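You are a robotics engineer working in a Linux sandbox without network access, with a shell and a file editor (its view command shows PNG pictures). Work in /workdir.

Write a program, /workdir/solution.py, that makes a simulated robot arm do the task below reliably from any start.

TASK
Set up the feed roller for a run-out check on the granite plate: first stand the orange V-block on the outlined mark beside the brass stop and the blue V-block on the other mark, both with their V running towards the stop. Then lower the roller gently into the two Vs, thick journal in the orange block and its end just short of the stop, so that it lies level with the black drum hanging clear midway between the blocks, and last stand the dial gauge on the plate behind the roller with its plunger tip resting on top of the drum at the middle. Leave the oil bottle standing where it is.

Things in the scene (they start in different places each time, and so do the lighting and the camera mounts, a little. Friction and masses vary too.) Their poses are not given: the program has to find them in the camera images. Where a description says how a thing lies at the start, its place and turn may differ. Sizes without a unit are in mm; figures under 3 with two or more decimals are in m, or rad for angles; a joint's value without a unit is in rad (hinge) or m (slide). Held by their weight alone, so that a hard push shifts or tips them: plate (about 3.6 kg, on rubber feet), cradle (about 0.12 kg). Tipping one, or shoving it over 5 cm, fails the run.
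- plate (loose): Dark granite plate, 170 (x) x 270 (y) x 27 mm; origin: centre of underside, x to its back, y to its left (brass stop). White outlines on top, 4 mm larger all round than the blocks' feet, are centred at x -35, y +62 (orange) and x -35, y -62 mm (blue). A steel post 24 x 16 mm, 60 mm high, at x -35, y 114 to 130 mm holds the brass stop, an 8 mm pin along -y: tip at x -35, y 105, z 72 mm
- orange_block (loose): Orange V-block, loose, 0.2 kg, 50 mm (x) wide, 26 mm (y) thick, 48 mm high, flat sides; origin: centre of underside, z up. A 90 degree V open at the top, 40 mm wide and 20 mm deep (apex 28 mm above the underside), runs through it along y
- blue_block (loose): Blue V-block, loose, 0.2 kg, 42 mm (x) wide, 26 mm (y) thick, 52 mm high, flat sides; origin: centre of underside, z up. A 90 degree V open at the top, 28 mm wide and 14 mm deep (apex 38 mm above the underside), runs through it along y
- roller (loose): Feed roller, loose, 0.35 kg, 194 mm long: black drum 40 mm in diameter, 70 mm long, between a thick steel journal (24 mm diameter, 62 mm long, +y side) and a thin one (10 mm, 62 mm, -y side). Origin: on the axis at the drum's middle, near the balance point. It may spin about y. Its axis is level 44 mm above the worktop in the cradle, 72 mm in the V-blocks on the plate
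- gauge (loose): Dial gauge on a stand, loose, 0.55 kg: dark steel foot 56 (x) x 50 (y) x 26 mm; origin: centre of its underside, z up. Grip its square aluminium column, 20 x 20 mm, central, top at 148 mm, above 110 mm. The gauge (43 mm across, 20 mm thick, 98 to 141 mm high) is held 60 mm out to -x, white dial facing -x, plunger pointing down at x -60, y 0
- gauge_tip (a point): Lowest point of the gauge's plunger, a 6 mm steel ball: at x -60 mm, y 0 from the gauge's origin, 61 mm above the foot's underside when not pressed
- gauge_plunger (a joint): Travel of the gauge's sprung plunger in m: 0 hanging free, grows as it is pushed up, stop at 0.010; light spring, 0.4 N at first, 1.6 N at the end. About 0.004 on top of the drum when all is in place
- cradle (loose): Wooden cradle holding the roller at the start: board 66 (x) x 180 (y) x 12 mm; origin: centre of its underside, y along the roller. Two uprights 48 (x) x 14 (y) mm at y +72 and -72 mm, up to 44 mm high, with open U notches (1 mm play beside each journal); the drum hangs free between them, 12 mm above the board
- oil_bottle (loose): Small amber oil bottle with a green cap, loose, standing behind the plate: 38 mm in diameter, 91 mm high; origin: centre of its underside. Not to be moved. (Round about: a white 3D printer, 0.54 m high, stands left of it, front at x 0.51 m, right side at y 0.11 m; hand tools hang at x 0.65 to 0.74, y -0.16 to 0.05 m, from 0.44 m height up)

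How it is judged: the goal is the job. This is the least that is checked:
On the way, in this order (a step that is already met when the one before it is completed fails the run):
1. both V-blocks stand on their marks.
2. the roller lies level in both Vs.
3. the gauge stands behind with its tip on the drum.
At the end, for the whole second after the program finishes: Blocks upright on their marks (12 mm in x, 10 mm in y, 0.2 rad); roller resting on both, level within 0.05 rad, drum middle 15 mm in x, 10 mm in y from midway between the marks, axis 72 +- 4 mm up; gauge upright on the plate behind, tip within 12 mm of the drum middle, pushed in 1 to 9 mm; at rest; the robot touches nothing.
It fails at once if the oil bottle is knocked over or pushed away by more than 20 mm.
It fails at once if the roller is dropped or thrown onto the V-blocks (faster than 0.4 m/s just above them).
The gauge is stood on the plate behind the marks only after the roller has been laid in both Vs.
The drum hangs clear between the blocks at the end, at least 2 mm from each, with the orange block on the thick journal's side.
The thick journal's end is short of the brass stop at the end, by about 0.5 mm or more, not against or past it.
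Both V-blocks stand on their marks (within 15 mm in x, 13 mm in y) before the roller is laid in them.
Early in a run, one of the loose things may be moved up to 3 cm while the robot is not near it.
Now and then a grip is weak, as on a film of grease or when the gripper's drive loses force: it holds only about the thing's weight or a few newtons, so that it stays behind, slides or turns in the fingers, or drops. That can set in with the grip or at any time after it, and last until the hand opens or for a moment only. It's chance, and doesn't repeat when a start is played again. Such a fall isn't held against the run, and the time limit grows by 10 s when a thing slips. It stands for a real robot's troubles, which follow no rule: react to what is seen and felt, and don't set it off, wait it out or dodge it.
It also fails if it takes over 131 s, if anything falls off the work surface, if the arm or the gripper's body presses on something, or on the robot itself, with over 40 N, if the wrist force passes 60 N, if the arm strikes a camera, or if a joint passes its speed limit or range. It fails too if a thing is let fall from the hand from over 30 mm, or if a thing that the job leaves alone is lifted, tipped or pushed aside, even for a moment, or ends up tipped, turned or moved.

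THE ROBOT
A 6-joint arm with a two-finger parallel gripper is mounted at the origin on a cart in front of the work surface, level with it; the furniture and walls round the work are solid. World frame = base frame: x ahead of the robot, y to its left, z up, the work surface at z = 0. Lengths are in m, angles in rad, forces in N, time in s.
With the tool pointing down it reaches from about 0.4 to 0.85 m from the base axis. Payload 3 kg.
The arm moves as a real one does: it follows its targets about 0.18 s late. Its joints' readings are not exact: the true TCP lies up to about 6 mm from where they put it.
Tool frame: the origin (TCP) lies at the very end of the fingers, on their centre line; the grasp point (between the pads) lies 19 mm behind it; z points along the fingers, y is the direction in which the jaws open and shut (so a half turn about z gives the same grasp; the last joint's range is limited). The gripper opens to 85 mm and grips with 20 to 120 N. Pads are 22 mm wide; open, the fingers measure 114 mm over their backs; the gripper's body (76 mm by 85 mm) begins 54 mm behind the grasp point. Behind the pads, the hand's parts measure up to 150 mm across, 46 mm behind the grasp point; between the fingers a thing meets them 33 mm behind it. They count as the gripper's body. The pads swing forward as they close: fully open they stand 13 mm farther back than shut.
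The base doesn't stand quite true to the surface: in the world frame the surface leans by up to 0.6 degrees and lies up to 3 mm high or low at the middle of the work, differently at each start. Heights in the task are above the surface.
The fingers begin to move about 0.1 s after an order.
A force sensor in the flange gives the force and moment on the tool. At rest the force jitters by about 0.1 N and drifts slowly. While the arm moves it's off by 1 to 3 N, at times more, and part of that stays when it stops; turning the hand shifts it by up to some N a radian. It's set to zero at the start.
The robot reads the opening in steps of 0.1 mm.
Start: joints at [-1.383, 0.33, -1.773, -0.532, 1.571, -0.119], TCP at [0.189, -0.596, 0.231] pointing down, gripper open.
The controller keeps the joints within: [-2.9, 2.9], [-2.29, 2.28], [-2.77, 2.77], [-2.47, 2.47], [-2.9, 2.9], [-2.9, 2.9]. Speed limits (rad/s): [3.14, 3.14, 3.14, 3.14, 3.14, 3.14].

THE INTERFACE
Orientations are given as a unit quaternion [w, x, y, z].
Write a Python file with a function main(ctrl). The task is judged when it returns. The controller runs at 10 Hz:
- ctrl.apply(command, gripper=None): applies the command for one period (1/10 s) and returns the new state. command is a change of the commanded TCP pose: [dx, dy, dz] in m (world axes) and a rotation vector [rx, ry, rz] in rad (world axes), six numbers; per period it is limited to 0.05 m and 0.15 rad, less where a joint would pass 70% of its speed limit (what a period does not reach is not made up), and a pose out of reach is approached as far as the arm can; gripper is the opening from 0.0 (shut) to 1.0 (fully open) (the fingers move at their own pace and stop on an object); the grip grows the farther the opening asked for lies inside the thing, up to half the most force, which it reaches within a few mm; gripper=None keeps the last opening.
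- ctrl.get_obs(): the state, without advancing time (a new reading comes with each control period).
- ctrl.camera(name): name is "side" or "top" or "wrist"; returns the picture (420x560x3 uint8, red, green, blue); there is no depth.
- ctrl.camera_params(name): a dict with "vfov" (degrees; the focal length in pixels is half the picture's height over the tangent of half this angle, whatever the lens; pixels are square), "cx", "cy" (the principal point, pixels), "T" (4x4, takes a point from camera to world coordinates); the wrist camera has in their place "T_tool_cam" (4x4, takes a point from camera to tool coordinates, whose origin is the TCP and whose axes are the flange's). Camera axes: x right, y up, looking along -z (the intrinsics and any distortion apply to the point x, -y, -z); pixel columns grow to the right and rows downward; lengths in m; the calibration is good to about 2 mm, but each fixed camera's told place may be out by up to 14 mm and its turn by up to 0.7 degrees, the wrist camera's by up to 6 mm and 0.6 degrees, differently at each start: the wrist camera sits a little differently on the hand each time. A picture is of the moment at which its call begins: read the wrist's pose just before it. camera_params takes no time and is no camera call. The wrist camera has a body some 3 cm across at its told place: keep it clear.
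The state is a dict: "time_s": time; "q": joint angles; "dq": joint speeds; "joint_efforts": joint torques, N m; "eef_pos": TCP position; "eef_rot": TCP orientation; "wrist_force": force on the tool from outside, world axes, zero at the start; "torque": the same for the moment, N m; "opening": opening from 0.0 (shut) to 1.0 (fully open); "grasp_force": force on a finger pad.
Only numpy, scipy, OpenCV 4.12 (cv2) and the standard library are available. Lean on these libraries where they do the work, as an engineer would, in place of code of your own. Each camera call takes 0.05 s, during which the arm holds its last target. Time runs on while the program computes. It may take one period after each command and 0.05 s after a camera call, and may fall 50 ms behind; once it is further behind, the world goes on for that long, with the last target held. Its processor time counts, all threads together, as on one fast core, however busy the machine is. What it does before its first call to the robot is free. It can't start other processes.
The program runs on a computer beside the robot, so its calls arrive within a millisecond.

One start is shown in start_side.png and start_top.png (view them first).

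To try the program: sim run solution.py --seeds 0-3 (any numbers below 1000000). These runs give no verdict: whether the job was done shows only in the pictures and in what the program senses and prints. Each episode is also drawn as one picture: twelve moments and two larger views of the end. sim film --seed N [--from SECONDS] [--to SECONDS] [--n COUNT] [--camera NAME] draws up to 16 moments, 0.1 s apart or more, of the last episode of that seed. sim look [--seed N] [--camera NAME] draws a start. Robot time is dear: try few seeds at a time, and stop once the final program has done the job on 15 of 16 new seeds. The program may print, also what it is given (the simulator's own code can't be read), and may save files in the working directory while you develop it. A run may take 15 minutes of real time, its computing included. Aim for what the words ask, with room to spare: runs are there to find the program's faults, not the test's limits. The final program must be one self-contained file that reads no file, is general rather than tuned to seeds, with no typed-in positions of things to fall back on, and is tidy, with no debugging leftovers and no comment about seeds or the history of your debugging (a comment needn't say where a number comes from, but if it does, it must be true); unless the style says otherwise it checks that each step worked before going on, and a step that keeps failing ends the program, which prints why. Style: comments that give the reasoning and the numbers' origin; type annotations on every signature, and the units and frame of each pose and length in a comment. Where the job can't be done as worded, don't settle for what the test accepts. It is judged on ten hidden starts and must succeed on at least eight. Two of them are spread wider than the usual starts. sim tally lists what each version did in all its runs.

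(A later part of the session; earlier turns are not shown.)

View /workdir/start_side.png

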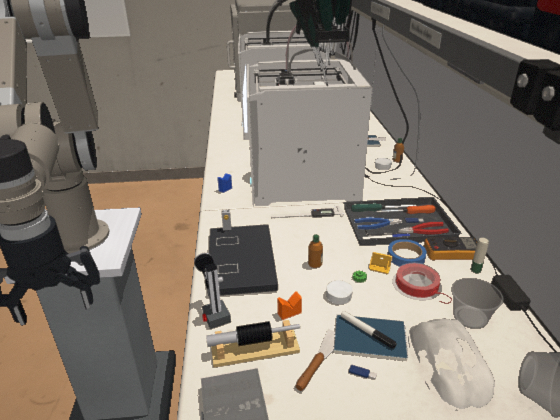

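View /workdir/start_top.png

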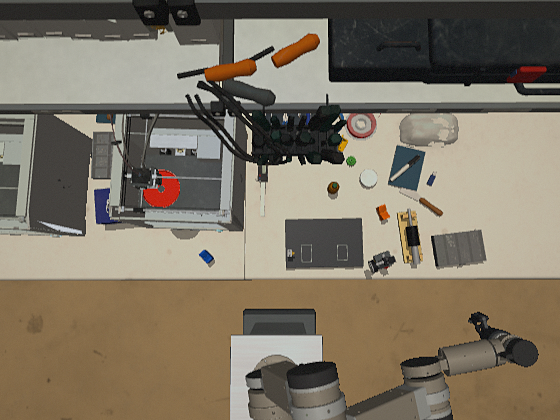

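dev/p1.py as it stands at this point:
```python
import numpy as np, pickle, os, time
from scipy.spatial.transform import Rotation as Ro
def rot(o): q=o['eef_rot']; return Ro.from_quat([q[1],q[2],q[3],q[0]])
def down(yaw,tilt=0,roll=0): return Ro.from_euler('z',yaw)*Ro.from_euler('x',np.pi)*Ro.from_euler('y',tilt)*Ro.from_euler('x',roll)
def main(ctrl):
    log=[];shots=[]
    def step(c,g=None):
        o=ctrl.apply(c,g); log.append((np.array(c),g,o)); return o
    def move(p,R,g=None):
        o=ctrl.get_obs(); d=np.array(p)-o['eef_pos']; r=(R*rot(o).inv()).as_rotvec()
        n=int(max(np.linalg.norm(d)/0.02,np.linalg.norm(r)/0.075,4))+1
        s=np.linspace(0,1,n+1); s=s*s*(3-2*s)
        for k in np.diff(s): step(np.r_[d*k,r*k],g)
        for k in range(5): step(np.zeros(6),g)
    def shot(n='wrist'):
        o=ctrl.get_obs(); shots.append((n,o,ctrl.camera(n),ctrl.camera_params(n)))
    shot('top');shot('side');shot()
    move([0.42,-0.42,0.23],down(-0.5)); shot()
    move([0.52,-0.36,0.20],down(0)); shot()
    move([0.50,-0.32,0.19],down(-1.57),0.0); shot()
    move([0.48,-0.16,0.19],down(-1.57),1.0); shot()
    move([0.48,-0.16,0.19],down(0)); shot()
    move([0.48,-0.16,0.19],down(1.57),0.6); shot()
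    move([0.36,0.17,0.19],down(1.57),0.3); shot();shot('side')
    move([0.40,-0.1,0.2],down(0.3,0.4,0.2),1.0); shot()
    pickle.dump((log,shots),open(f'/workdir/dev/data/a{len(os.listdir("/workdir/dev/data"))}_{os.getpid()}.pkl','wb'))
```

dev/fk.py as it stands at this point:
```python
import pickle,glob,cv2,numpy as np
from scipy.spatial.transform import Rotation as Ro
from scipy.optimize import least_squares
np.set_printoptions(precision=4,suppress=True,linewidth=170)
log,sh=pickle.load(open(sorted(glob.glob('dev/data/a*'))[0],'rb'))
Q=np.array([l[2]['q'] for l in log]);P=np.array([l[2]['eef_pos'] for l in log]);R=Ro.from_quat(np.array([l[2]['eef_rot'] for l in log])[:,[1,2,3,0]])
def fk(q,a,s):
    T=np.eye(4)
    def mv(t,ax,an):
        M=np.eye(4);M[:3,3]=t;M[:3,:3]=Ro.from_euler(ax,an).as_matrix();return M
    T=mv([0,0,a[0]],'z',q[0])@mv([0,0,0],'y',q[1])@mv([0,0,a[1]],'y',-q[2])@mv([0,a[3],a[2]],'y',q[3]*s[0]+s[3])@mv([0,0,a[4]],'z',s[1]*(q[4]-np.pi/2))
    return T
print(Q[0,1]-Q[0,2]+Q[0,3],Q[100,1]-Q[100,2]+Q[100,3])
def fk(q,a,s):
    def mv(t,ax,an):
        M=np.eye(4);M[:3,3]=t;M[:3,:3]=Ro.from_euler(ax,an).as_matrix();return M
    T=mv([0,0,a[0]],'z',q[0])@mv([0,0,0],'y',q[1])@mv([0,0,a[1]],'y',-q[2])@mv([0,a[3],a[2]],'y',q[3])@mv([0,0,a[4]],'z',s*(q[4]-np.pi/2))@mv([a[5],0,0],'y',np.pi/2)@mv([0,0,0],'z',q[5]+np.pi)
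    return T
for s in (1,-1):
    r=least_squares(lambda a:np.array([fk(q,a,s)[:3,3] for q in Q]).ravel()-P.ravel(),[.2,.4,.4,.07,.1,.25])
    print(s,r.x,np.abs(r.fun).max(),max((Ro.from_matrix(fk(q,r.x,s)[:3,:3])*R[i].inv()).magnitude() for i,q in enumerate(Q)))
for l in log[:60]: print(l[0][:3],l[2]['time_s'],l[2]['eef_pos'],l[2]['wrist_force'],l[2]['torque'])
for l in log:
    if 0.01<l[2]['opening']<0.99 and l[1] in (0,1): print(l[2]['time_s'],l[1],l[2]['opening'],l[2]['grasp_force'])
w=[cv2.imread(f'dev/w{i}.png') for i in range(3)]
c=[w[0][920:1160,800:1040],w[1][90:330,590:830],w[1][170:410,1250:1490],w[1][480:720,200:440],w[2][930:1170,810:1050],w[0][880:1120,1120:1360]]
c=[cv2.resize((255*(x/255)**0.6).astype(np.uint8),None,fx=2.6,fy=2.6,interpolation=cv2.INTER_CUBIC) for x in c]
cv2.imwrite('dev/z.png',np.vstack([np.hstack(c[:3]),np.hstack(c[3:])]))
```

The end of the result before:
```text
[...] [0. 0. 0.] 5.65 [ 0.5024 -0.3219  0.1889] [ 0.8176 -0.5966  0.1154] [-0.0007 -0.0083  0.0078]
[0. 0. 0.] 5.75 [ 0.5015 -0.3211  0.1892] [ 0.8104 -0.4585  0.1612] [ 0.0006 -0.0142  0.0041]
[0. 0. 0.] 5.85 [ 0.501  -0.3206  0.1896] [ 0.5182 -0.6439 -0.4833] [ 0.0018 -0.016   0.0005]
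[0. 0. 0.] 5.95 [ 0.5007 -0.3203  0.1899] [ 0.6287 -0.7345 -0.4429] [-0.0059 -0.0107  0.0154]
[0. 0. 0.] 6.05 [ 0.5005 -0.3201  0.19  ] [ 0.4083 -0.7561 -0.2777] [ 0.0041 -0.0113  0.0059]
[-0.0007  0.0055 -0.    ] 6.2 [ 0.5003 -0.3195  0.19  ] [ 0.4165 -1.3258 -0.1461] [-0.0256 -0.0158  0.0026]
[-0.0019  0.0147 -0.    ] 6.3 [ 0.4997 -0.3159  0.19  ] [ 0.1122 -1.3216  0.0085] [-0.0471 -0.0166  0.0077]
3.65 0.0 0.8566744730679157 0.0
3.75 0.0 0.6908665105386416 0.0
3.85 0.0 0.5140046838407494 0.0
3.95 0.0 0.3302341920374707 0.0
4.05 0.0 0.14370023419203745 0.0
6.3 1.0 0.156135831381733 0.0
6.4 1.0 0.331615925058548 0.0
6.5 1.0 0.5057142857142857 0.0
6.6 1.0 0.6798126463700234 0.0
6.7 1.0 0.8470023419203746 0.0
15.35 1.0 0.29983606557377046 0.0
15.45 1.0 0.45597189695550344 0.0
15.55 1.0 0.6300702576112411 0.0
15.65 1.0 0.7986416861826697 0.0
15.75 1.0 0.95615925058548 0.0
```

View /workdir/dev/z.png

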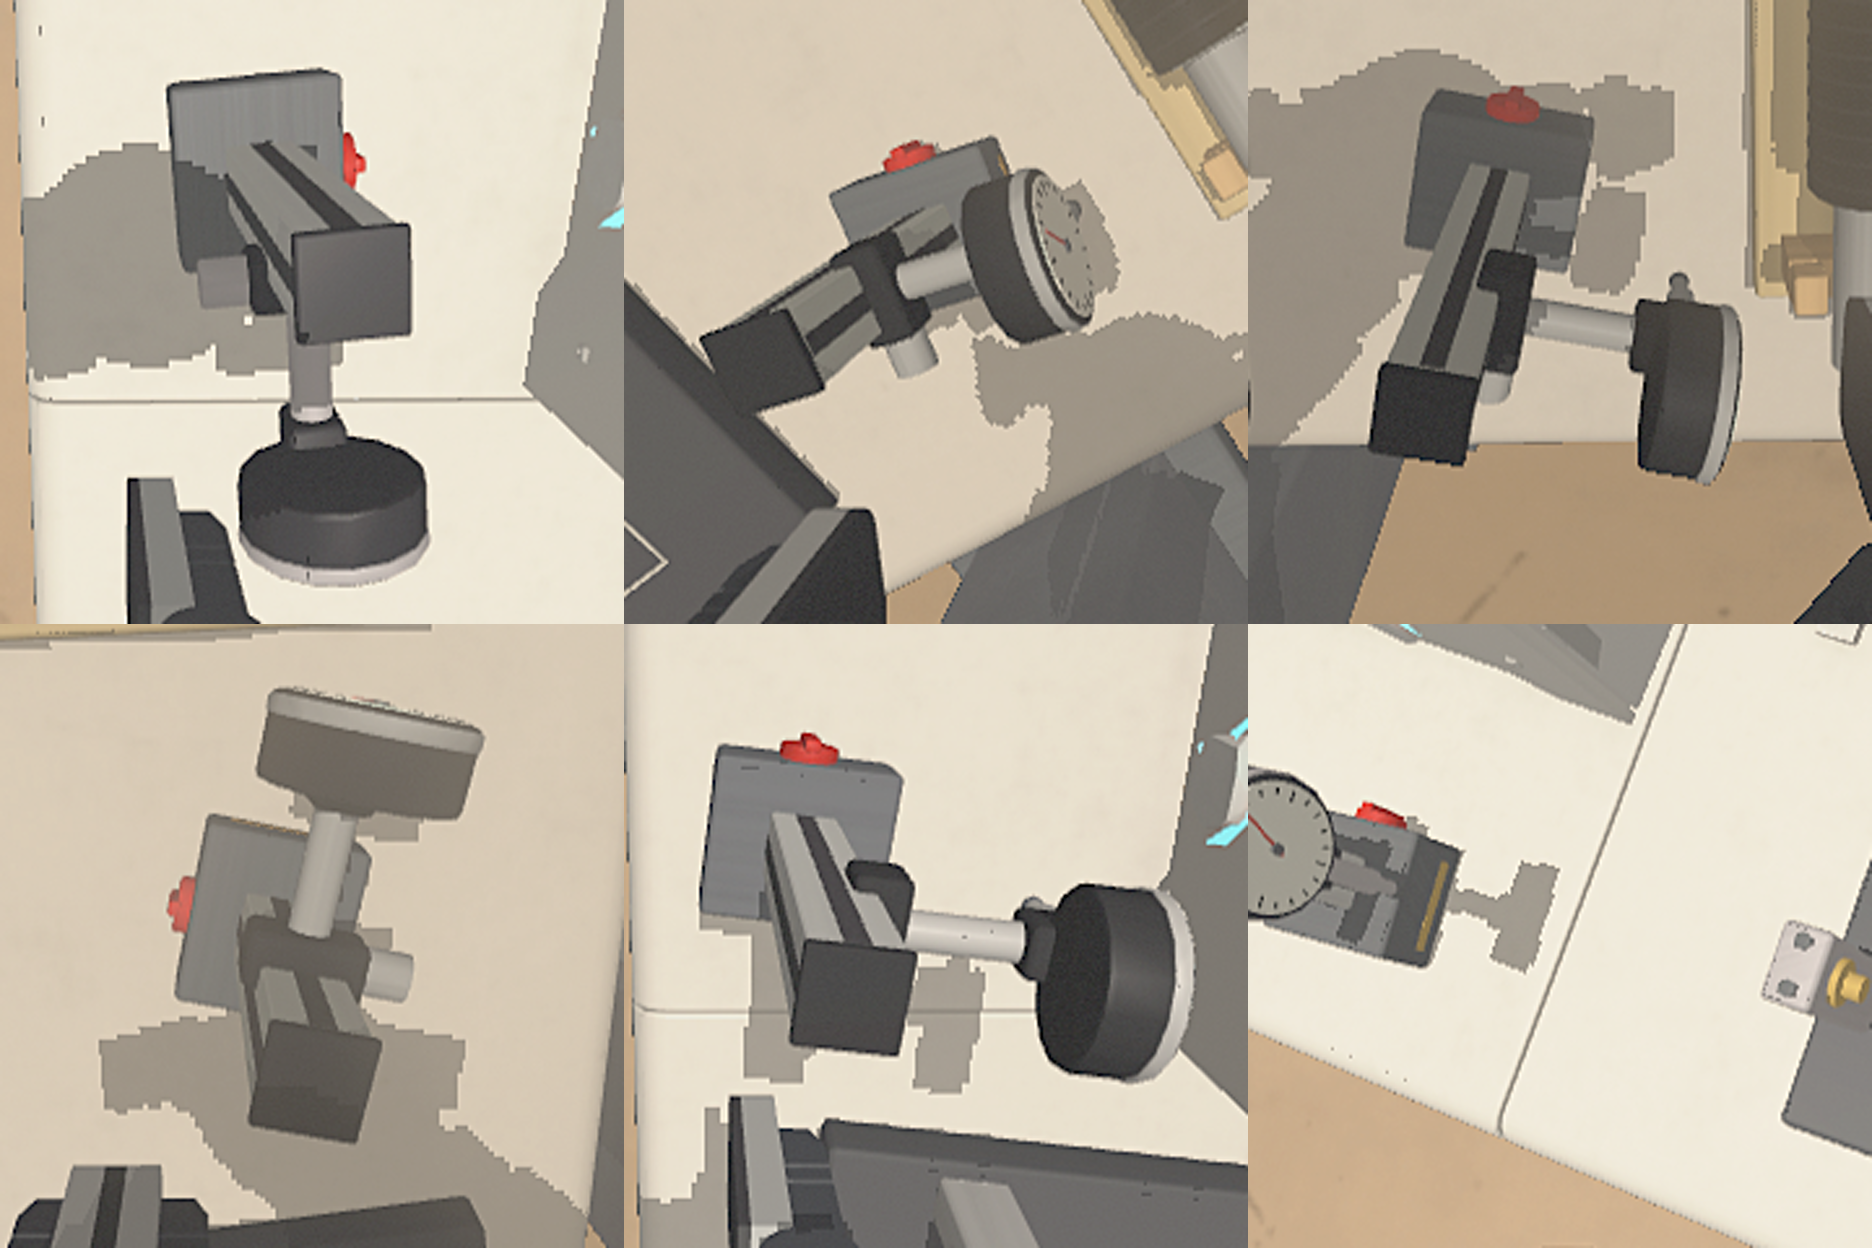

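```bash
cd /workdir; cat > dev/part1.py <<'E'
"""Set up a feed roller for a run-out check: V-blocks, then roller, then dial gauge.

Every thing is modelled as a union of convex parts. The same models are matched
against the pictures (coarsely in the top camera, finely in the wrist camera) and
used to check grasps and paths for clearance. Each step is: look, grasp, carry,
look at what is in the hand, set down by touch, and look again to check.

Units are m, rad, N and s, except the models, which are typed in mm as in the task.
A pose is a 4x4 matrix taking points from a thing's (or the tool's) own frame to
the world frame, unless its comment names another frame.
"""
from __future__ import annotations

from dataclasses import dataclass
from functools import cached_property, lru_cache
from itertools import product
from typing import Any, Callable, Iterable, Sequence

import cv2
import numpy as np
from scipy.spatial import ConvexHull
from scipy.spatial.transform import Rotation

Array = np.ndarray
MM = 1e-3
UP = np.array([0.0, 0.0, 1.0])

cv2.setNumThreads(1)  # all threads' time is charged, so more of them gain nothing


# ---------------------------------------------------------------- poses

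def shift(x: float = 0.0, y: float = 0.0, z: float = 0.0) -> Array:
    """Pure translation, m."""
    pose = np.eye(4)
    pose[:3, 3] = x, y, z
    return pose


def turn(x: float = 0.0, y: float = 0.0, z: float = 0.0) -> Array:
    """Pure rotation by a rotation vector, rad."""
    pose = np.eye(4)
    pose[:3, :3] = cv2.Rodrigues(np.array([x, y, z], float))[0]
    return pose


def moved(pose: Array, points: Array) -> Array:
    """Points (..., 3) taken from the pose's own frame to its parent frame, m."""
    return points @ pose[:3, :3].T + pose[:3, 3]


def twist(start: Array, end: Array) -> Array:
    """Translation (m) and rotation vector (rad) from one pose to another, parent axes."""
    rotvec = Rotation.from_matrix(end[:3, :3] @ start[:3, :3].T).as_rotvec()
    return np.r_[end[:3, 3] - start[:3, 3], rotvec]


def twisted(pose: Array, change: Array) -> Array:
    """The pose after a twist (see above), turned about its own origin."""
    result = turn(*change[3:]) @ pose
    result[:3, 3] = pose[:3, 3] + change[:3]
    return result


def heading(pose: Array) -> float:
    """Turn of a pose about its parent's z, rad, read off y, as the roller may spin about y."""
    return float(np.arctan2(-pose[0, 1], pose[1, 1]))


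# ---------------------------------------------------------------- models

class Part:
    """A convex solid of one colour; corners given in mm, kept in m, in the thing's frame."""

    def __init__(self, corners: Iterable[Sequence[float]], colour: str = "") -> None:
        self.corners = np.array(list(corners), float) * MM
        self.colour = colour
        self.hull = ConvexHull(self.corners)
        self.planes = np.unique(self.hull.equations.round(7), axis=0)  # outward normal, offset

    def edge_samples(self, spacing: float) -> Array:
        """Rows of point (m), tangent and the two adjoining faces' normals."""
        rows, normals = [], self.hull.equations[:, :3]
        for face, corner in product(range(len(normals)), range(3)):
            other = self.hull.neighbors[face, corner]
            if other < face or normals[face] @ normals[other] > 0.9999:
                continue
            a, b = self.corners[np.delete(self.hull.simplices[face], corner)]
            rows += [np.r_[p, t, normals[face], normals[other]] for p, t in along(a, b, spacing)]
        return np.array(rows)

    def face_samples(self, spacing: float) -> Array:
        """Rows of point (m) and normal, scattered evenly over the surface."""
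        rng = np.random.default_rng(0)
        triangles = self.corners[self.hull.simplices]
        sides = triangles[:, 1:] - triangles[:, :1]
        area = np.linalg.norm(np.cross(sides[:, 0], sides[:, 1]), axis=1) / 2
        faces = np.searchsorted(np.cumsum(area), np.arange(0, area.sum() * 0.999, spacing ** 2))
        points = np.einsum("nk,nkd->nd", rng.dirichlet(np.ones(3), len(faces)), triangles[faces])
        return np.c_[points, self.hull.equations[faces, :3]]


def along(a: Array, b: Array, spacing: float) -> list[tuple[Array, Array]]:
    """Evenly spaced points (m) on the segment a-b, each with its unit tangent."""
    length = np.linalg.norm(b - a)
    count = max(1, round(length / spacing))
    return [(a + (b - a) * (i + 0.5) / count, (b - a) / length) for i in range(count)]


def box(x: Sequence[float], y: Sequence[float], z: Sequence[float], colour: str = "") -> Part:
    """Box from its extents, mm."""
    return Part(product(x, y, z), colour)


def rod(axis: int, centre: Sequence[float], rings: Sequence[tuple[float, float]],
        colour: str = "", sides: int = 24) -> Part:
    """Turned part along an axis (0, 1, 2) through centre; rings are (place, radius), mm."""
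    angles = np.arange(sides) * 2 * np.pi / sides
    return Part((np.roll([place, r * np.cos(a), r * np.sin(a)], axis) + centre
                 for place, r in rings for a in angles), colour)


class Shape:
    """A union of parts, with painted lines (pairs of ends, mm) on faces that look up."""

    def __init__(self, parts: list[Part], spacing: float = 3 * MM,
                 lines: Sequence[Array] = ()) -> None:
        self.parts = parts
        self.planes = np.vstack([part.planes for part in parts])
        self.starts = np.cumsum([0] + [len(part.planes) for part in parts[:-1]])
        self.corners = np.vstack([part.corners for part in parts])
        edges = np.vstack([part.edge_samples(spacing) for part in parts])
        edges = edges[(self.distances(edges[:, :3]) < 0.1 * MM).sum(1) == 1]  # not the seams
        painted = [np.r_[p, t, UP, UP] for a, b in lines for p, t in along(a * MM, b * MM, 2 * MM)]
        self.edges = np.vstack([edges, *painted])
        self.painted = np.arange(len(self.edges)) >= len(edges)
        faces = [part.face_samples(2 * spacing) for part in parts]
        self.skin = np.vstack(faces)
        self.skin_colour = np.repeat([part.colour for part in parts], [len(f) for f in faces])

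    def distances(self, points: Array) -> Array:
        """Lower bounds (n, parts) of the points' distances from each part, m; inside is < 0."""
        return np.maximum.reduceat(points @ self.planes[:, :3].T + self.planes[:, 3], self.starts, 1)

    def hides(self, points: Array, eye: Array) -> Array:
        """Which points (m, own frame) lie behind the shape as seen from eye."""
        margin = 0.3 * MM  # so that a part doesn't hide its own surface
        height = points @ self.planes[:, :3].T + self.planes[:, 3] + margin
        slope = self.planes[:, :3] @ eye + self.planes[:, 3] + margin - height
        crossing = -height / np.where(np.abs(slope) < 1e-9, 1e-9, slope)
        enter = np.maximum.reduceat(np.where(slope < 0, crossing, 0.0), self.starts, 1)
        leave = np.minimum.reduceat(np.where(slope < 0, 1.0, crossing), self.starts, 1)
        return (enter < leave).any(1)

    def visible_edges(self, eye: Array, most: int) -> Array:
        """Indices of about `most` edge samples that draw a line as seen from eye (own frame)."""
        ray = eye - self.edges[:, :3]
        first, second = self.edges[:, 6:9], self.edges[:, 9:12]
        facing = ((ray * first).sum(1) > 0).astype(int) + ((ray * second).sum(1) > 0)
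        crease = (first * second).sum(1) < 0.5
        index = thinned(np.flatnonzero((facing == 1) | ((facing == 2) & (crease | self.painted))), most)
        return index[~self.hides(self.edges[index, :3], eye)]

    def visible_skin(self, eye: Array, most: int) -> Array:
        """Indices of about `most` coloured surface samples seen from eye (own frame)."""
        ray = eye - self.skin[:, :3]
        facing = (ray * self.skin[:, 3:]).sum(1) > 0.3 * np.linalg.norm(ray, axis=1)
        index = thinned(np.flatnonzero(facing & (self.skin_colour != "")), most)
        return index[~self.hides(self.skin[index, :3], eye)]


def thinned(items: Array, most: int) -> Array:
    """At most `most` of the items, evenly spread."""
    return items[np.linspace(0, len(items) - 1, min(most, len(items))).astype(int)]


def v_block(width: float, height: float, depth: float, colour: str) -> Shape:
    """V-block from its sizes (mm) as two convex halves."""
    outline = [(0, 0), (width / 2, 0), (width / 2, height), (depth, height), (0, height - depth)]
    return Shape([Part([(side * x, y, z) for x, z in outline for y in (-13, 13)], colour)
                  for side in (-1, 1)], 2 * MM)


def mark(y: float, width: float) -> list[Array]:
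    """The four painted sides (mm, plate frame) round the foot of a block of this width."""
    corners = np.array([(-35 + i * (width / 2 + 4), y + j * 17, 27)
                        for i, j in ((1, 1), (1, -1), (-1, -1), (-1, 1))])
    return [corners[[k, k - 1]] for k in range(4)]


# Sizes are the task's; what it leaves out (gauge arm and knob, bottle neck) is from pictures.
PLATE = Shape([box((-85, 85), (-135, 135), (0, 27), "dark"), box((-47, -23), (114, 130), (27, 87)),
               rod(1, (-35, 0, 72), [(105, 4), (114, 4)], sides=8)],
              6 * MM, mark(62, 50) + mark(-62, 42))
ORANGE = v_block(50, 48, 20, "orange")
BLUE = v_block(42, 52, 14, "blue")
ROLLER = Shape([rod(1, (0, 0, 0), [(-35, 20), (35, 20)], "black"),
                rod(1, (0, 0, 0), [(35, 12), (97, 12)], "steel"),
                rod(1, (0, 0, 0), [(-97, 5), (-35, 5)], "steel")])
GAUGE = Shape([box((-28, 28), (-25, 25), (0, 26), "dark"), box((-10, 10), (-10, 10), (26, 145)),
               box((-10, 10), (-10, 10), (145, 148), "black"),
               rod(0, (0, 0, 119.5), [(-70, 21), (-50, 21)], "black"),
               rod(0, (0, 0, 88), [(-54, 5), (-10, 5)], sides=12),
               rod(2, (-60, 0, 0), [(61, 2), (99, 4)], sides=8),
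               rod(1, (0, 0, 13), [(-30, 8), (-25, 8)], "red", sides=12)])
CRADLE = Shape([box((-33, 33), (-90, 90), (0, 12), "wood")]
               + [box((side * gap, side * 24), (y - 7, y + 7), (12, 44), "wood")
                  for y, gap in ((72, 13), (-72, 6)) for side in (-1, 1)], 4 * MM)
BOTTLE = Shape([rod(2, (0, 0, 0), [(0, 19), (58, 19), (72, 9)], "amber"),
                rod(2, (0, 0, 0), [(74, 9), (91, 9)], "green")])


def pad_setback(opening: float) -> float:
    """How far the finger tips stand behind the TCP at an opening, both mm.

    The fingers swing on links; 57 mm links give the task's 13 mm when fully open."""
    return 57 - float(np.sqrt(57 ** 2 - (opening / 2 - 6) ** 2))


@lru_cache(maxsize=None)
def hand_parts(opening: int) -> list[Part]:
    """Fingers, their links and the gripper's body at an opening (mm), tool frame."""
    half, tip = opening / 2, -pad_setback(opening)
    parts = [box((-38, 38), (-43, 43), (-162, -73))]
    for side in (-1, 1):
        finger = [(half, tip), (half + 9, tip), (half + 15, tip - 20), (half + 15, tip - 38), (half, tip - 38)]
        links = [(half, tip - 38), (half + 15, tip - 36), (half + 33, tip - 46), (half + 33, tip - 56),
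                 (65 + half / 5, -90), (65 + half / 5, -112), (5, -100)]
        parts += [Part((x, side * y, z) for x in (-12, 12) for y, z in finger),
                  Part((x, side * y, z) for x in (-19, 19) for y, z in links)]
    return parts


# ---------------------------------------------------------------- vision

def ramp(value: Array, low: float, high: float) -> Array:
    """0 at low, 1 at high (which may be the smaller), linear between."""
    return np.clip((value - low) / (high - low), 0, 1)


class View:
    """One picture with its camera; `camera` is a pose with x right, y down, z ahead."""

    ORIENTATIONS = 8

    def __init__(self, image: Array, params: dict[str, Any], camera: Array) -> None:
        self.image = image
        self.camera = camera
        self.focal = image.shape[0] / 2 / np.tan(np.radians(params["vfov"]) / 2)
        self.centre = np.array([params["cx"], params["cy"]])
        self.free = np.zeros(image.shape[:2], np.uint8)  # 1 where the scene can be seen
        self.free[3:-3, 3:-3] = 1
        self._responses: dict[int, Array] = {}

    def project(self, points: Array) -> Array:
        """Pixels (..., 2) of world points (..., 3)."""
        local = (points - self.camera[:3, 3].astype(points.dtype)) @ self.camera[:3, :3].astype(points.dtype)
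        scale = float(self.focal) / np.maximum(local[..., 2:], 0.01)
        return local[..., :2] * scale + self.centre.astype(points.dtype)

    def index(self, points: Array) -> Array:
        """Flat pixel index of world points; those out of view land on the masked border."""
        height, width = self.free.shape
        pixels = (self.project(points) + 0.5).astype(np.int32)
        return np.clip(pixels[..., 1], 0, height - 1) * width + np.clip(pixels[..., 0], 0, width - 1)

    def sees(self, points: Array) -> Array:
        """Which world points are in the picture and not behind the hand."""
        return self.free.ravel()[self.index(points)] > 0

    def eye_in(self, pose: Array) -> Array:
        """The camera's place in a thing's frame, m."""
        return (self.camera[:3, 3] - pose[:3, 3]) @ pose[:3, :3]

    def mask_out(self, parts: list[Part], pose: Array) -> None:
        """Mark the pixels covered by these parts, and a few more round them, as blind."""
        for part in parts:
            outline = cv2.convexHull(self.project(moved(pose, part.corners)).astype(np.int32))
            cv2.fillConvexPoly(self.free, outline, 0)
            cv2.polylines(self.free, [outline], True, 0, 9)

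    @cached_property
    def tone(self) -> Array:
        """Square root of the picture, 0..1, which evens out edges in light and in shadow."""
        return cv2.GaussianBlur(np.sqrt(self.image.astype(np.float32) / 255), (0, 0), 0.7)

    @cached_property
    def colours(self) -> dict[str, Array]:
        """For each colour of the models, how well (0..1) each pixel shows it."""
        pixels = self.image[::8, ::8].reshape(-1, 3).astype(np.float32)
        light = pixels.min(1)
        white = np.maximum(pixels[light >= np.percentile(light, 90)].mean(0), 60)  # the worktop
        hue, sat, value = cv2.split(cv2.cvtColor(self.image.astype(np.float32) / white, cv2.COLOR_RGB2HSV))

        def tint(centre: float, width: float, least: float) -> Array:
            """Hue within `width` degrees of centre, saturation over `least`."""
            off = np.abs(hue - centre)
            return (ramp(np.minimum(off, 360 - off), width + 5, width) * ramp(sat, least - 0.1, least)
                    * ramp(value, 0.08, 0.14))

        grey = ramp(sat * value, 0.16, 0.10)
        return {"orange": tint(18, 11, 0.62) * ramp(value, 0.25, 0.4), "blue": tint(222, 16, 0.5),
                "red": tint(0, 9, 0.55), "green": tint(150, 25, 0.4), "amber": tint(30, 8, 0.55),
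                "wood": tint(40, 12, 0.3) * ramp(value, 0.3, 0.45), "steel": grey * ramp(value, 0.2, 0.3),
                "dark": grey * ramp(value, 0.65, 0.48), "black": grey * ramp(value, 0.45, 0.25)}

    def edge_response(self, reach: int) -> Array:
        """(orientation, flat pixel): strength (0..1) of an edge within `reach` pixels."""
        if not self._responses:
            dx, dy = (cv2.split(cv2.Sobel(self.tone, -1, i, 1 - i, scale=1 / 8)) for i in (1, 0))
            xx, yy, xy = (sum(a * b for a, b in zip(*pair)) for pair in ((dx, dx), (dy, dy), (dx, dy)))
            size, doubled = cv2.cartToPolar(xx - yy, 2 * xy)
            strength = (255 * ramp(np.sqrt(size), 0.01, 0.06)).astype(np.uint8)
            nearest = (doubled * (self.ORIENTATIONS / np.pi)).astype(np.uint8)  # in half bins
            apart = np.arange(256) / 2 + 0.25 - np.arange(self.ORIENTATIONS)[:, None]
            agreement = 255 * np.maximum(np.cos(apart * 2 * np.pi / self.ORIENTATIONS), 0) ** 2
            self._responses[0] = np.array([cv2.multiply(strength, cv2.LUT(nearest, row), scale=1 / 255)
                                           for row in agreement.astype(np.uint8)])
        if reach not in self._responses:
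            kernel = np.ones((2 * reach + 1,) * 2, np.uint8)
            self._responses[reach] = np.array([cv2.blur(cv2.dilate(layer, kernel), (reach + 1 | 1,) * 2)
                                               for layer in self._responses[0]])
        return self._responses[reach].reshape(self.ORIENTATIONS, -1)

    def edge_pixels(self, edges: Array, pose: Array) -> tuple[Array, Array, Array]:
        """World points, pixels and unit pixel normals of a shape's edge samples."""
        points = moved(pose, edges[:, :3])
        pixels = self.project(points)
        tangent = self.project(points + edges[:, 3:6] @ pose[:3, :3].T * MM) - pixels
        tangent /= np.linalg.norm(tangent, axis=1, keepdims=True) + 1e-9
        return points, pixels, tangent[:, ::-1] * (1, -1)


def match_scores(view: View, shape: Shape, pose: Array, offsets: Array, reach: int,
                 samples: int, others: Sequence[tuple[Shape, Array]] = ()) -> Array:
    """How well (0..1) edges and colours agree with the pose shifted by each world offset (m)."""
    blind = 0.3  # what an unseen sample scores: more than a miss, far less than a hit
    eye = view.eye_in(pose) - offsets.mean(0) @ pose[:3, :3]
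    edges, skin = shape.visible_edges(eye, samples), shape.visible_skin(eye, samples // 2)
    edges = edges[~hidden(view, moved(pose, shape.edges[edges, :3]), others)]
    skin = skin[~hidden(view, moved(pose, shape.skin[skin, :3]), others)]
    offsets = offsets.astype(np.float32)[:, None]
    free = view.free.ravel()
    points, _, normals = view.edge_pixels(shape.edges[edges], pose)
    bins = np.round(np.arctan2(normals[:, 1], normals[:, 0]) * view.ORIENTATIONS / np.pi).astype(int)
    index = view.index(points.astype(np.float32) + offsets)
    response = view.edge_response(reach)[bins % view.ORIENTATIONS, index] / np.float32(255)
    edge_score = np.where(free[index], response, blind).sum(1) / max(len(edges), 1)
    colour_score = np.zeros(len(offsets))
    for colour in set(shape.skin_colour[skin]):
        chosen = skin[shape.skin_colour[skin] == colour]
        index = view.index(moved(pose, shape.skin[chosen, :3]).astype(np.float32) + offsets)
        colour_score += np.where(free[index], view.colours[colour].ravel()[index], blind).sum(1) / len(skin)
    return np.sqrt(edge_score * colour_score)


def hidden(view: View, points: Array, others: Sequence[tuple[Shape, Array]]) -> Array:
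    """Which world points lie behind one of the other things (shape, pose)."""
    result = np.zeros(len(points), bool)
    for shape, pose in others:
        result |= shape.hides((points - pose[:3, 3]) @ pose[:3, :3], view.eye_in(pose))
    return result


def edge_offsets(view: View, pixels: Array, normals: Array, painted: Array,
                 reach: float) -> tuple[Array, Array]:
    """Distance (pixels) along each normal to the likeliest edge or white line, and its strength."""
    steps = np.arange(-reach - 2, reach + 2.1, 0.5)
    grid = (pixels[:, None] + steps[:, None] * normals[:, None]).astype(np.float32)
    profile = cv2.remap(view.tone, grid, None, cv2.INTER_LINEAR, borderMode=cv2.BORDER_REPLICATE)
    step = np.linalg.norm(profile[:, 6:-2] - profile[:, 2:-6], axis=2)
    ridge = (profile[:, 4:-4] - np.maximum(profile[:, :-8], profile[:, 8:])).sum(2)
    strength, steps = np.where(painted[:, None], np.maximum(ridge, 0), step), steps[4:-4]
    left, mid, right = strength[:, :-2], strength[:, 1:-1], strength[:, 2:]
    merit = np.sqrt(mid) * ((mid >= left) & (mid >= right)) * np.exp(-(steps[1:-1] / reach) ** 2)
    at = np.arange(len(pixels)), merit.argmax(1)
    fraction = 0.5 * (right[at] - left[at]) / np.maximum(2 * mid[at] - left[at] - right[at], 1e-6)
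    return steps[1:-1][at[1]] + 0.5 * np.clip(fraction, -1, 1), mid[at] * (merit[at] > 0)


def fit_edges(view: View, shape: Shape, pose: Array, freedom: Array, reaches: Sequence[float],
              others: Sequence[tuple[Shape, Array]] = ()) -> Array:
    """The pose refined so that the shape's edges fall on the picture's (robust Gauss-Newton).

    Each row of `freedom` is a world twist by which the pose may plausibly be off (1 sigma)."""
    total = np.zeros(len(freedom))
    for reach in reaches:
        index = shape.visible_edges(view.eye_in(pose), 400)
        points = moved(pose, shape.edges[index, :3])
        index = index[view.sees(points) & ~hidden(view, points, others)]
        if len(index) < 12:
            break
        points, pixels, normals = view.edge_pixels(shape.edges[index], pose)
        error, strength = edge_offsets(view, pixels, normals, shape.painted[index], reach)
        motion = freedom[:, None, :3] + np.cross(freedom[:, None, 3:], points - pose[:3, 3])
        jacobian = ((view.project(points + 1e-3 * motion) - pixels) * normals).sum(2).T / 1e-3
        change = np.zeros(len(freedom))
        for _ in range(4):
            # Neighbouring samples err together, so each counts as if good to 2 pixels only.
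            weight = ramp(strength, 0.02, 0.12) / (1 + ((error - jacobian @ change) / (reach / 4)) ** 2) / 2 ** 2
            change = np.linalg.solve(jacobian.T * weight @ jacobian + np.eye(len(freedom)),
                                     jacobian.T * weight @ error - total)
        total += change
        pose = twisted(pose, change @ freedom)
    return pose


def search(view: View, shape: Shape, starts: Sequence[Array], offsets: Array, step: float,
           freedom: Array, others: Sequence[tuple[Shape, Array]] = (), keep: int = 3) -> tuple[float, Array]:
    """Best match (score, pose): each start pose is tried at each world offset (m, `step` apart),
    and the best few are refined."""
    distance = np.linalg.norm(view.eye_in(starts[0]))
    reach = max(1, round(0.6 * step * view.focal / distance))
    rough = []
    for start in starts:
        scores = match_scores(view, shape, start, offsets, reach, 100)
        rough.append((scores.max(), shift(*offsets[scores.argmax()]) @ start))
    rough.sort(key=lambda item: -item[0])
    reaches = (2 * reach + 2, 2 * reach + 2, reach + 2, 3, 2)
    fitted = [fit_edges(view, shape, pose, freedom, reaches, others) for _, pose in rough[:keep]]
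    scored = [(float(match_scores(view, shape, pose, np.zeros((1, 3)), 1, 300, others)[0]), pose) for pose in fitted]
    return max(scored, key=lambda item: item[0])


def grid(x: Sequence[float], y: Sequence[float], step: float) -> Array:
    """Horizontal offsets (n, 3) covering the given ranges, m."""
    xs, ys = np.meshgrid(np.arange(x[0], x[1] + step / 2, step), np.arange(y[0], y[1] + step / 2, step))
    return np.c_[xs.ravel(), ys.ravel(), np.zeros(xs.size)]
E
cat > dev/util.py <<'E'
import pickle,glob,sys,time
sys.path.insert(0,'/workdir/dev')
import numpy as np,cv2
from scipy.spatial.transform import Rotation
np.set_printoptions(precision=4,suppress=True,linewidth=170)
FLIP=np.diag([1.,-1,-1,1])
def tool(o):
    T=np.eye(4);T[:3,:3]=Rotation.from_quat(o['eef_rot'],scalar_first=True).as_matrix();T[:3,3]=o['eef_pos'];return T
def draw(img,view,shape,pose,k=1,col=(0,255,0)):
    from part1 import moved
    i=shape.visible_edges(view.eye_in(pose),1500)
    for p in view.project(moved(pose,shape.edges[i,:3])):
        cv2.circle(img,(int((p[0]+.5)*k),int((p[1]+.5)*k)),0 if k<2 else 1,col,-1)
E
cat > dev/t1.py <<'E'
from util import *
from part1 import *
D=[pickle.load(open(f,'rb'))[1] for f in sorted(glob.glob('dev/data/a*'))]
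for d in D: print(d[0][3],d[1][3]['T'][:3,3])
par=D[0][0][3]
T=[('plate',PLATE,0,.012,(0,0,.027),'dark',np.arange(-.6,.61,.1)),('orange',ORANGE,0,.004,(0,0,.035),'orange',np.arange(0,3.14,.39)),('blue',BLUE,0,.004,(0,0,.04),'blue',np.arange(0,3.14,.39)),
('roller',ROLLER,.044,.005,(0,0,.02),'black',np.arange(0,6.28,.131)),('gauge',GAUGE,0,.005,(0,0,.026),'dark',np.arange(0,6.28,.2)),('bottle',BOTTLE,0,.004,(0,0,.091),'green',[0])]
out=[]
for s in range(24):
    im=cv2.imread(f'dev/looks/top_{s}.png')[...,::-1].copy()
    v=View(im,par,par['T']@FLIP); big=cv2.resize(im,None,fx=2,fy=2,interpolation=cv2.INTER_CUBIC); msg='';found={}
    for n,sh,z,step,key,col,yaws in T:
        t=time.process_time()
        g=grid((.32,.72),(-.55,.36),step)
        g=g[v.colours[col].ravel()[v.index(g+key+(0,0,z))]>.4]
        g=g[~((g[:,0]>.5)&(g[:,1]>.1))]
        if 'plate' in found: g=g[PLATE.distances(moved(np.linalg.inv(found['plate']),g+(0,0,.01))).min(1)>0.005]
        if not len(g): msg+=f' {n} none';continue
        sc,p=search(v,sh,[shift(z=z)@turn(z=a) for a in yaws],g,step,np.diag([.02,.02,0,0,0,.3]))
        found[n]=p;draw(big,v,sh,p,2,(255,0,255) if n=='gauge' else (0,255,0))
        msg+=f' {n} {sc:.2f} {p[0,3]:.2f},{p[1,3]:.2f},{heading(p):.1f} ({time.process_time()-t:.2f})'
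    print(s,msg); out.append(big[300:600,320:940,::-1])
for k in (0,1): cv2.imwrite(f'dev/m{k}.png',np.vstack([np.hstack(out[12*k+i:12*k+i+3]) for i in range(0,12,3)]))
E
OMP_NUM_THREADS=1 python3 dev/t1.py
```

```text
{'vfov': 49.07783576476471, 'cx': 284.48182713305016, 'cy': 210.04928541430368, 'T': array([[-0.0122,  0.9944, -0.1051,  0.3935],
       [-0.9999, -0.0122,  0.    , -0.0482],
       [-0.0013,  0.1051,  0.9945,  1.6518],
       [ 0.    ,  0.    ,  0.    ,  1.    ]])} [ 0.4682 -1.1671  0.7495]
{'vfov': 49.07783576476471, 'cx': 284.48182713305016, 'cy': 210.04928541430368, 'T': array([[-0.019 ,  0.9965, -0.0809,  0.4158],
       [-0.9998, -0.019 ,  0.0002, -0.0312],
       [-0.0013,  0.0809,  0.9967,  1.626 ],
       [ 0.    ,  0.    ,  0.    ,  1.    ]])} [ 0.5004 -1.1656  0.7626]
{'vfov': 49.07783576476471, 'cx': 284.48182713305016, 'cy': 210.04928541430368, 'T': array([[-0.0305,  0.9932, -0.1123,  0.3927],
       [-0.9994, -0.032 , -0.0115, -0.055 ],
       [-0.015 ,  0.1119,  0.9936,  1.6617],
       [ 0.    ,  0.    ,  0.    ,  1.    ]])} [ 0.5    -1.1713  0.7495]
0  plate 0.94 0.47,-0.09,-0.2 (0.09) orange 0.89 0.39,-0.30,2.3 (0.02) blue 0.89 0.37,0.26,-0.0 (0.04) roller 0.91 0.44,-0.42,1.6 (0.13) gauge 0.78 0.57,-0.30,-2.4 (0.12) bottle 0.87 0.65,-0.16,-0.0 (0.01)
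1  plate 0.94 0.46,-0.08,0.1 (0.07) orange 0.90 0.41,0.16,-2.9 (0.03) blue 0.91 0.63,-0.25,2.3 (0.04) roller 0.87 0.51,-0.45,1.6 (0.13) gauge 0.82 0.47,-0.33,1.4 (0.12) bottle 0.89 0.67,-0.19,0.0 (0.01)
2  plate 0.93 0.48,-0.08,-0.1 (0.07) orange 0.92 0.42,-0.31,0.1 (0.02) blue 0.90 0.52,-0.29,-3.1 (0.03) roller 0.89 0.49,-0.41,1.4 (0.11) gauge 0.80 0.39,0.17,3.0 (0.14) bottle 0.80 0.64,-0.20,-0.0 (0.01)
3  plate 0.78 0.48,-0.15,0.0 (0.06) orange 0.92 0.62,-0.30,2.0 (0.02) blue 0.87 0.55,-0.41,0.8 (0.03) roller 0.88 0.49,-0.47,1.0 (0.12) gauge 0.72 0.41,0.18,1.7 (0.11) bottle 0.79 0.70,-0.23,-0.0 (0.01)
4  plate 0.91 0.45,-0.16,0.0 (0.07) orange 0.87 0.39,0.16,0.4 (0.02) blue 0.90 0.59,-0.27,0.7 (0.02) roller 0.77 0.45,-0.48,1.4 (0.15) gauge 0.81 0.46,-0.37,3.1 (0.13) bottle 0.92 0.66,-0.22,-0.0 (0.01)
5  plate 0.80 0.54,-0.09,0.1 (0.07) orange 0.84 0.38,0.25,0.5 (0.03) blue 0.88 0.39,-0.24,0.3 (0.02) roller 0.72 0.47,-0.37,1.7 (0.13) gauge 0.79 0.60,-0.28,1.6 (0.13) bottle 0.80 0.70,-0.20,0.0 (0.01)
6  plate 0.70 0.49,-0.07,-0.1 (0.08) orange 0.90 0.55,-0.37,2.3 (0.02) blue 0.86 0.62,-0.25,0.4 (0.02) roller 0.72 0.47,-0.46,1.5 (0.10) gauge 0.69 0.45,0.22,0.8 (0.14) bottle 0.68 0.71,-0.22,0.0 (0.01)
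7  plate 0.91 0.50,-0.10,-0.1 (0.07) orange 0.90 0.60,-0.29,-0.0 (0.03) blue 0.93 0.49,-0.29,0.3 (0.02) roller 0.89 0.50,-0.45,1.5 (0.13) gauge 0.79 0.40,0.31,2.1 (0.11) bottle 0.86 0.67,-0.11,0.0 (0.01)
8  plate 0.75 0.50,-0.12,0.1 (0.07) orange 0.84 0.38,-0.27,2.4 (0.03) blue 0.87 0.59,-0.39,2.4 (0.02) roller 0.76 0.48,-0.47,1.6 (0.12) gauge 0.78 0.43,0.25,1.5 (0.13) bottle 0.84 0.66,-0.19,-0.0 (0.01)
9  plate 0.92 0.44,-0.08,0.0 (0.07) orange 0.85 0.38,-0.38,2.2 (0.03) blue 0.89 0.54,-0.36,1.7 (0.02) roller 0.83 0.45,-0.49,1.5 (0.13) gauge 0.82 0.41,0.20,1.5 (0.12) bottle 0.79 0.66,-0.21,-0.0 (0.01)
10  plate 0.89 0.50,-0.06,-0.1 (0.07) orange 0.86 0.44,-0.26,1.2 (0.03) blue 0.87 0.54,-0.28,-3.0 (0.03) roller 0.85 0.44,-0.42,1.5 (0.11) gauge 0.69 0.37,0.25,1.5 (0.12) bottle 0.76 0.66,-0.15,0.0 (0.01)
11  plate 0.93 0.45,-0.10,-0.2 (0.07) orange 0.92 0.52,-0.35,1.7 (0.02) blue 0.87 0.39,0.18,2.0 (0.04) roller 0.89 0.42,-0.46,1.4 (0.14) gauge 0.82 0.44,-0.30,1.6 (0.12) bottle 0.86 0.59,-0.19,0.0 (0.01)
12  plate 0.88 0.51,-0.11,-0.1 (0.07) orange 0.90 0.39,0.20,-3.1 (0.02) blue 0.90 0.59,-0.33,2.3 (0.02) roller 0.87 0.46,-0.45,1.5 (0.13) gauge 0.76 0.47,-0.32,1.8 (0.11) bottle 0.86 0.69,-0.17,0.0 (0.01)
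13  plate 0.82 0.48,-0.11,0.1 (0.07) orange 0.92 0.57,-0.36,0.2 (0.02) blue 0.85 0.39,0.15,1.7 (0.02) roller 0.86 0.48,-0.45,1.2 (0.09) gauge 0.72 0.48,-0.33,-0.4 (0.11) bottle 0.59 0.67,-0.21,0.0 (0.01)
14  plate 0.94 0.47,-0.08,0.1 (0.08) orange 0.92 0.44,-0.33,0.6 (0.02) blue 0.91 0.53,-0.34,2.0 (0.04) roller 0.91 0.47,-0.47,1.2 (0.13) gauge 0.80 0.41,0.25,1.8 (0.15) bottle 0.90 0.62,-0.12,-0.0 (0.01)
15  plate 0.34 0.72,0.10,-0.1 (0.06) orange 0.89 0.44,-0.30,0.5 (0.02) blue 0.88 0.44,0.23,1.9 (0.02) roller 0.68 0.51,-0.47,1.8 (0.08) gauge 0.66 0.63,-0.26,0.8 (0.23) bottle 0.69 0.69,-0.21,0.0 (0.01)
16  plate 0.93 0.53,-0.11,-0.1 (0.08) orange 0.89 0.55,-0.39,-0.1 (0.02) blue 0.91 0.66,-0.26,-0.5 (0.02) roller 0.84 0.52,-0.31,1.5 (0.13) gauge 0.76 0.44,0.17,-1.9 (0.11) bottle none
17  plate 0.89 0.50,-0.09,-0.0 (0.07) orange 0.93 0.59,-0.38,0.8 (0.02) blue 0.86 0.38,0.20,2.2 (0.02) roller 0.84 0.50,-0.45,0.9 (0.09) gauge 0.74 0.45,-0.29,-0.1 (0.12) bottle 0.69 0.65,-0.18,0.0 (0.01)
18  plate 0.93 0.48,-0.06,-0.0 (0.08) orange 0.92 0.55,-0.40,1.9 (0.02) blue 0.80 0.41,0.24,2.4 (0.04) roller 0.88 0.47,-0.48,1.0 (0.13) gauge 0.81 0.45,-0.33,2.4 (0.12) bottle 0.86 0.61,-0.20,0.0 (0.01)
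19  plate 0.88 0.44,-0.08,-0.1 (0.08) orange 0.88 0.38,0.25,2.5 (0.02) blue 0.82 0.65,-0.24,-0.2 (0.03) roller 0.87 0.51,-0.32,1.1 (0.14) gauge 0.81 0.39,-0.37,2.0 (0.12) bottle none
20  plate 0.93 0.50,-0.10,0.0 (0.09) orange 0.86 0.52,-0.29,3.1 (0.02) blue 0.90 0.65,-0.23,0.4 (0.02) roller 0.60 0.71,0.06,1.4 (0.10) gauge 0.73 0.39,0.29,2.0 (0.23) bottle 0.81 0.70,-0.16,-0.0 (0.01)
21  plate 0.91 0.51,-0.11,-0.1 (0.07) orange 0.93 0.57,-0.34,2.2 (0.02) blue 0.88 0.47,-0.34,2.2 (0.03) roller 0.87 0.44,-0.47,1.6 (0.15) gauge 0.67 0.39,0.22,1.9 (0.14) bottle none
22  plate 0.88 0.45,-0.12,0.0 (0.07) orange 0.84 0.37,-0.32,1.1 (0.02) blue 0.90 0.35,0.22,1.4 (0.02) roller 0.81 0.50,-0.42,1.0 (0.17) gauge 0.80 0.63,-0.22,1.2 (0.14) bottle 0.18 0.72,-0.06,-0.0 (0.01)
23  plate 0.93 0.45,-0.08,-0.2 (0.07) orange 0.90 0.54,-0.27,2.5 (0.02) blue 0.84 0.40,0.18,1.4 (0.04) roller 0.89 0.44,-0.42,1.1 (0.11) gauge 0.80 0.44,-0.30,-0.9 (0.17) bottle 0.87 0.65,-0.09,-0.0 (0.01)
```

View /workdir/dev/m1.png

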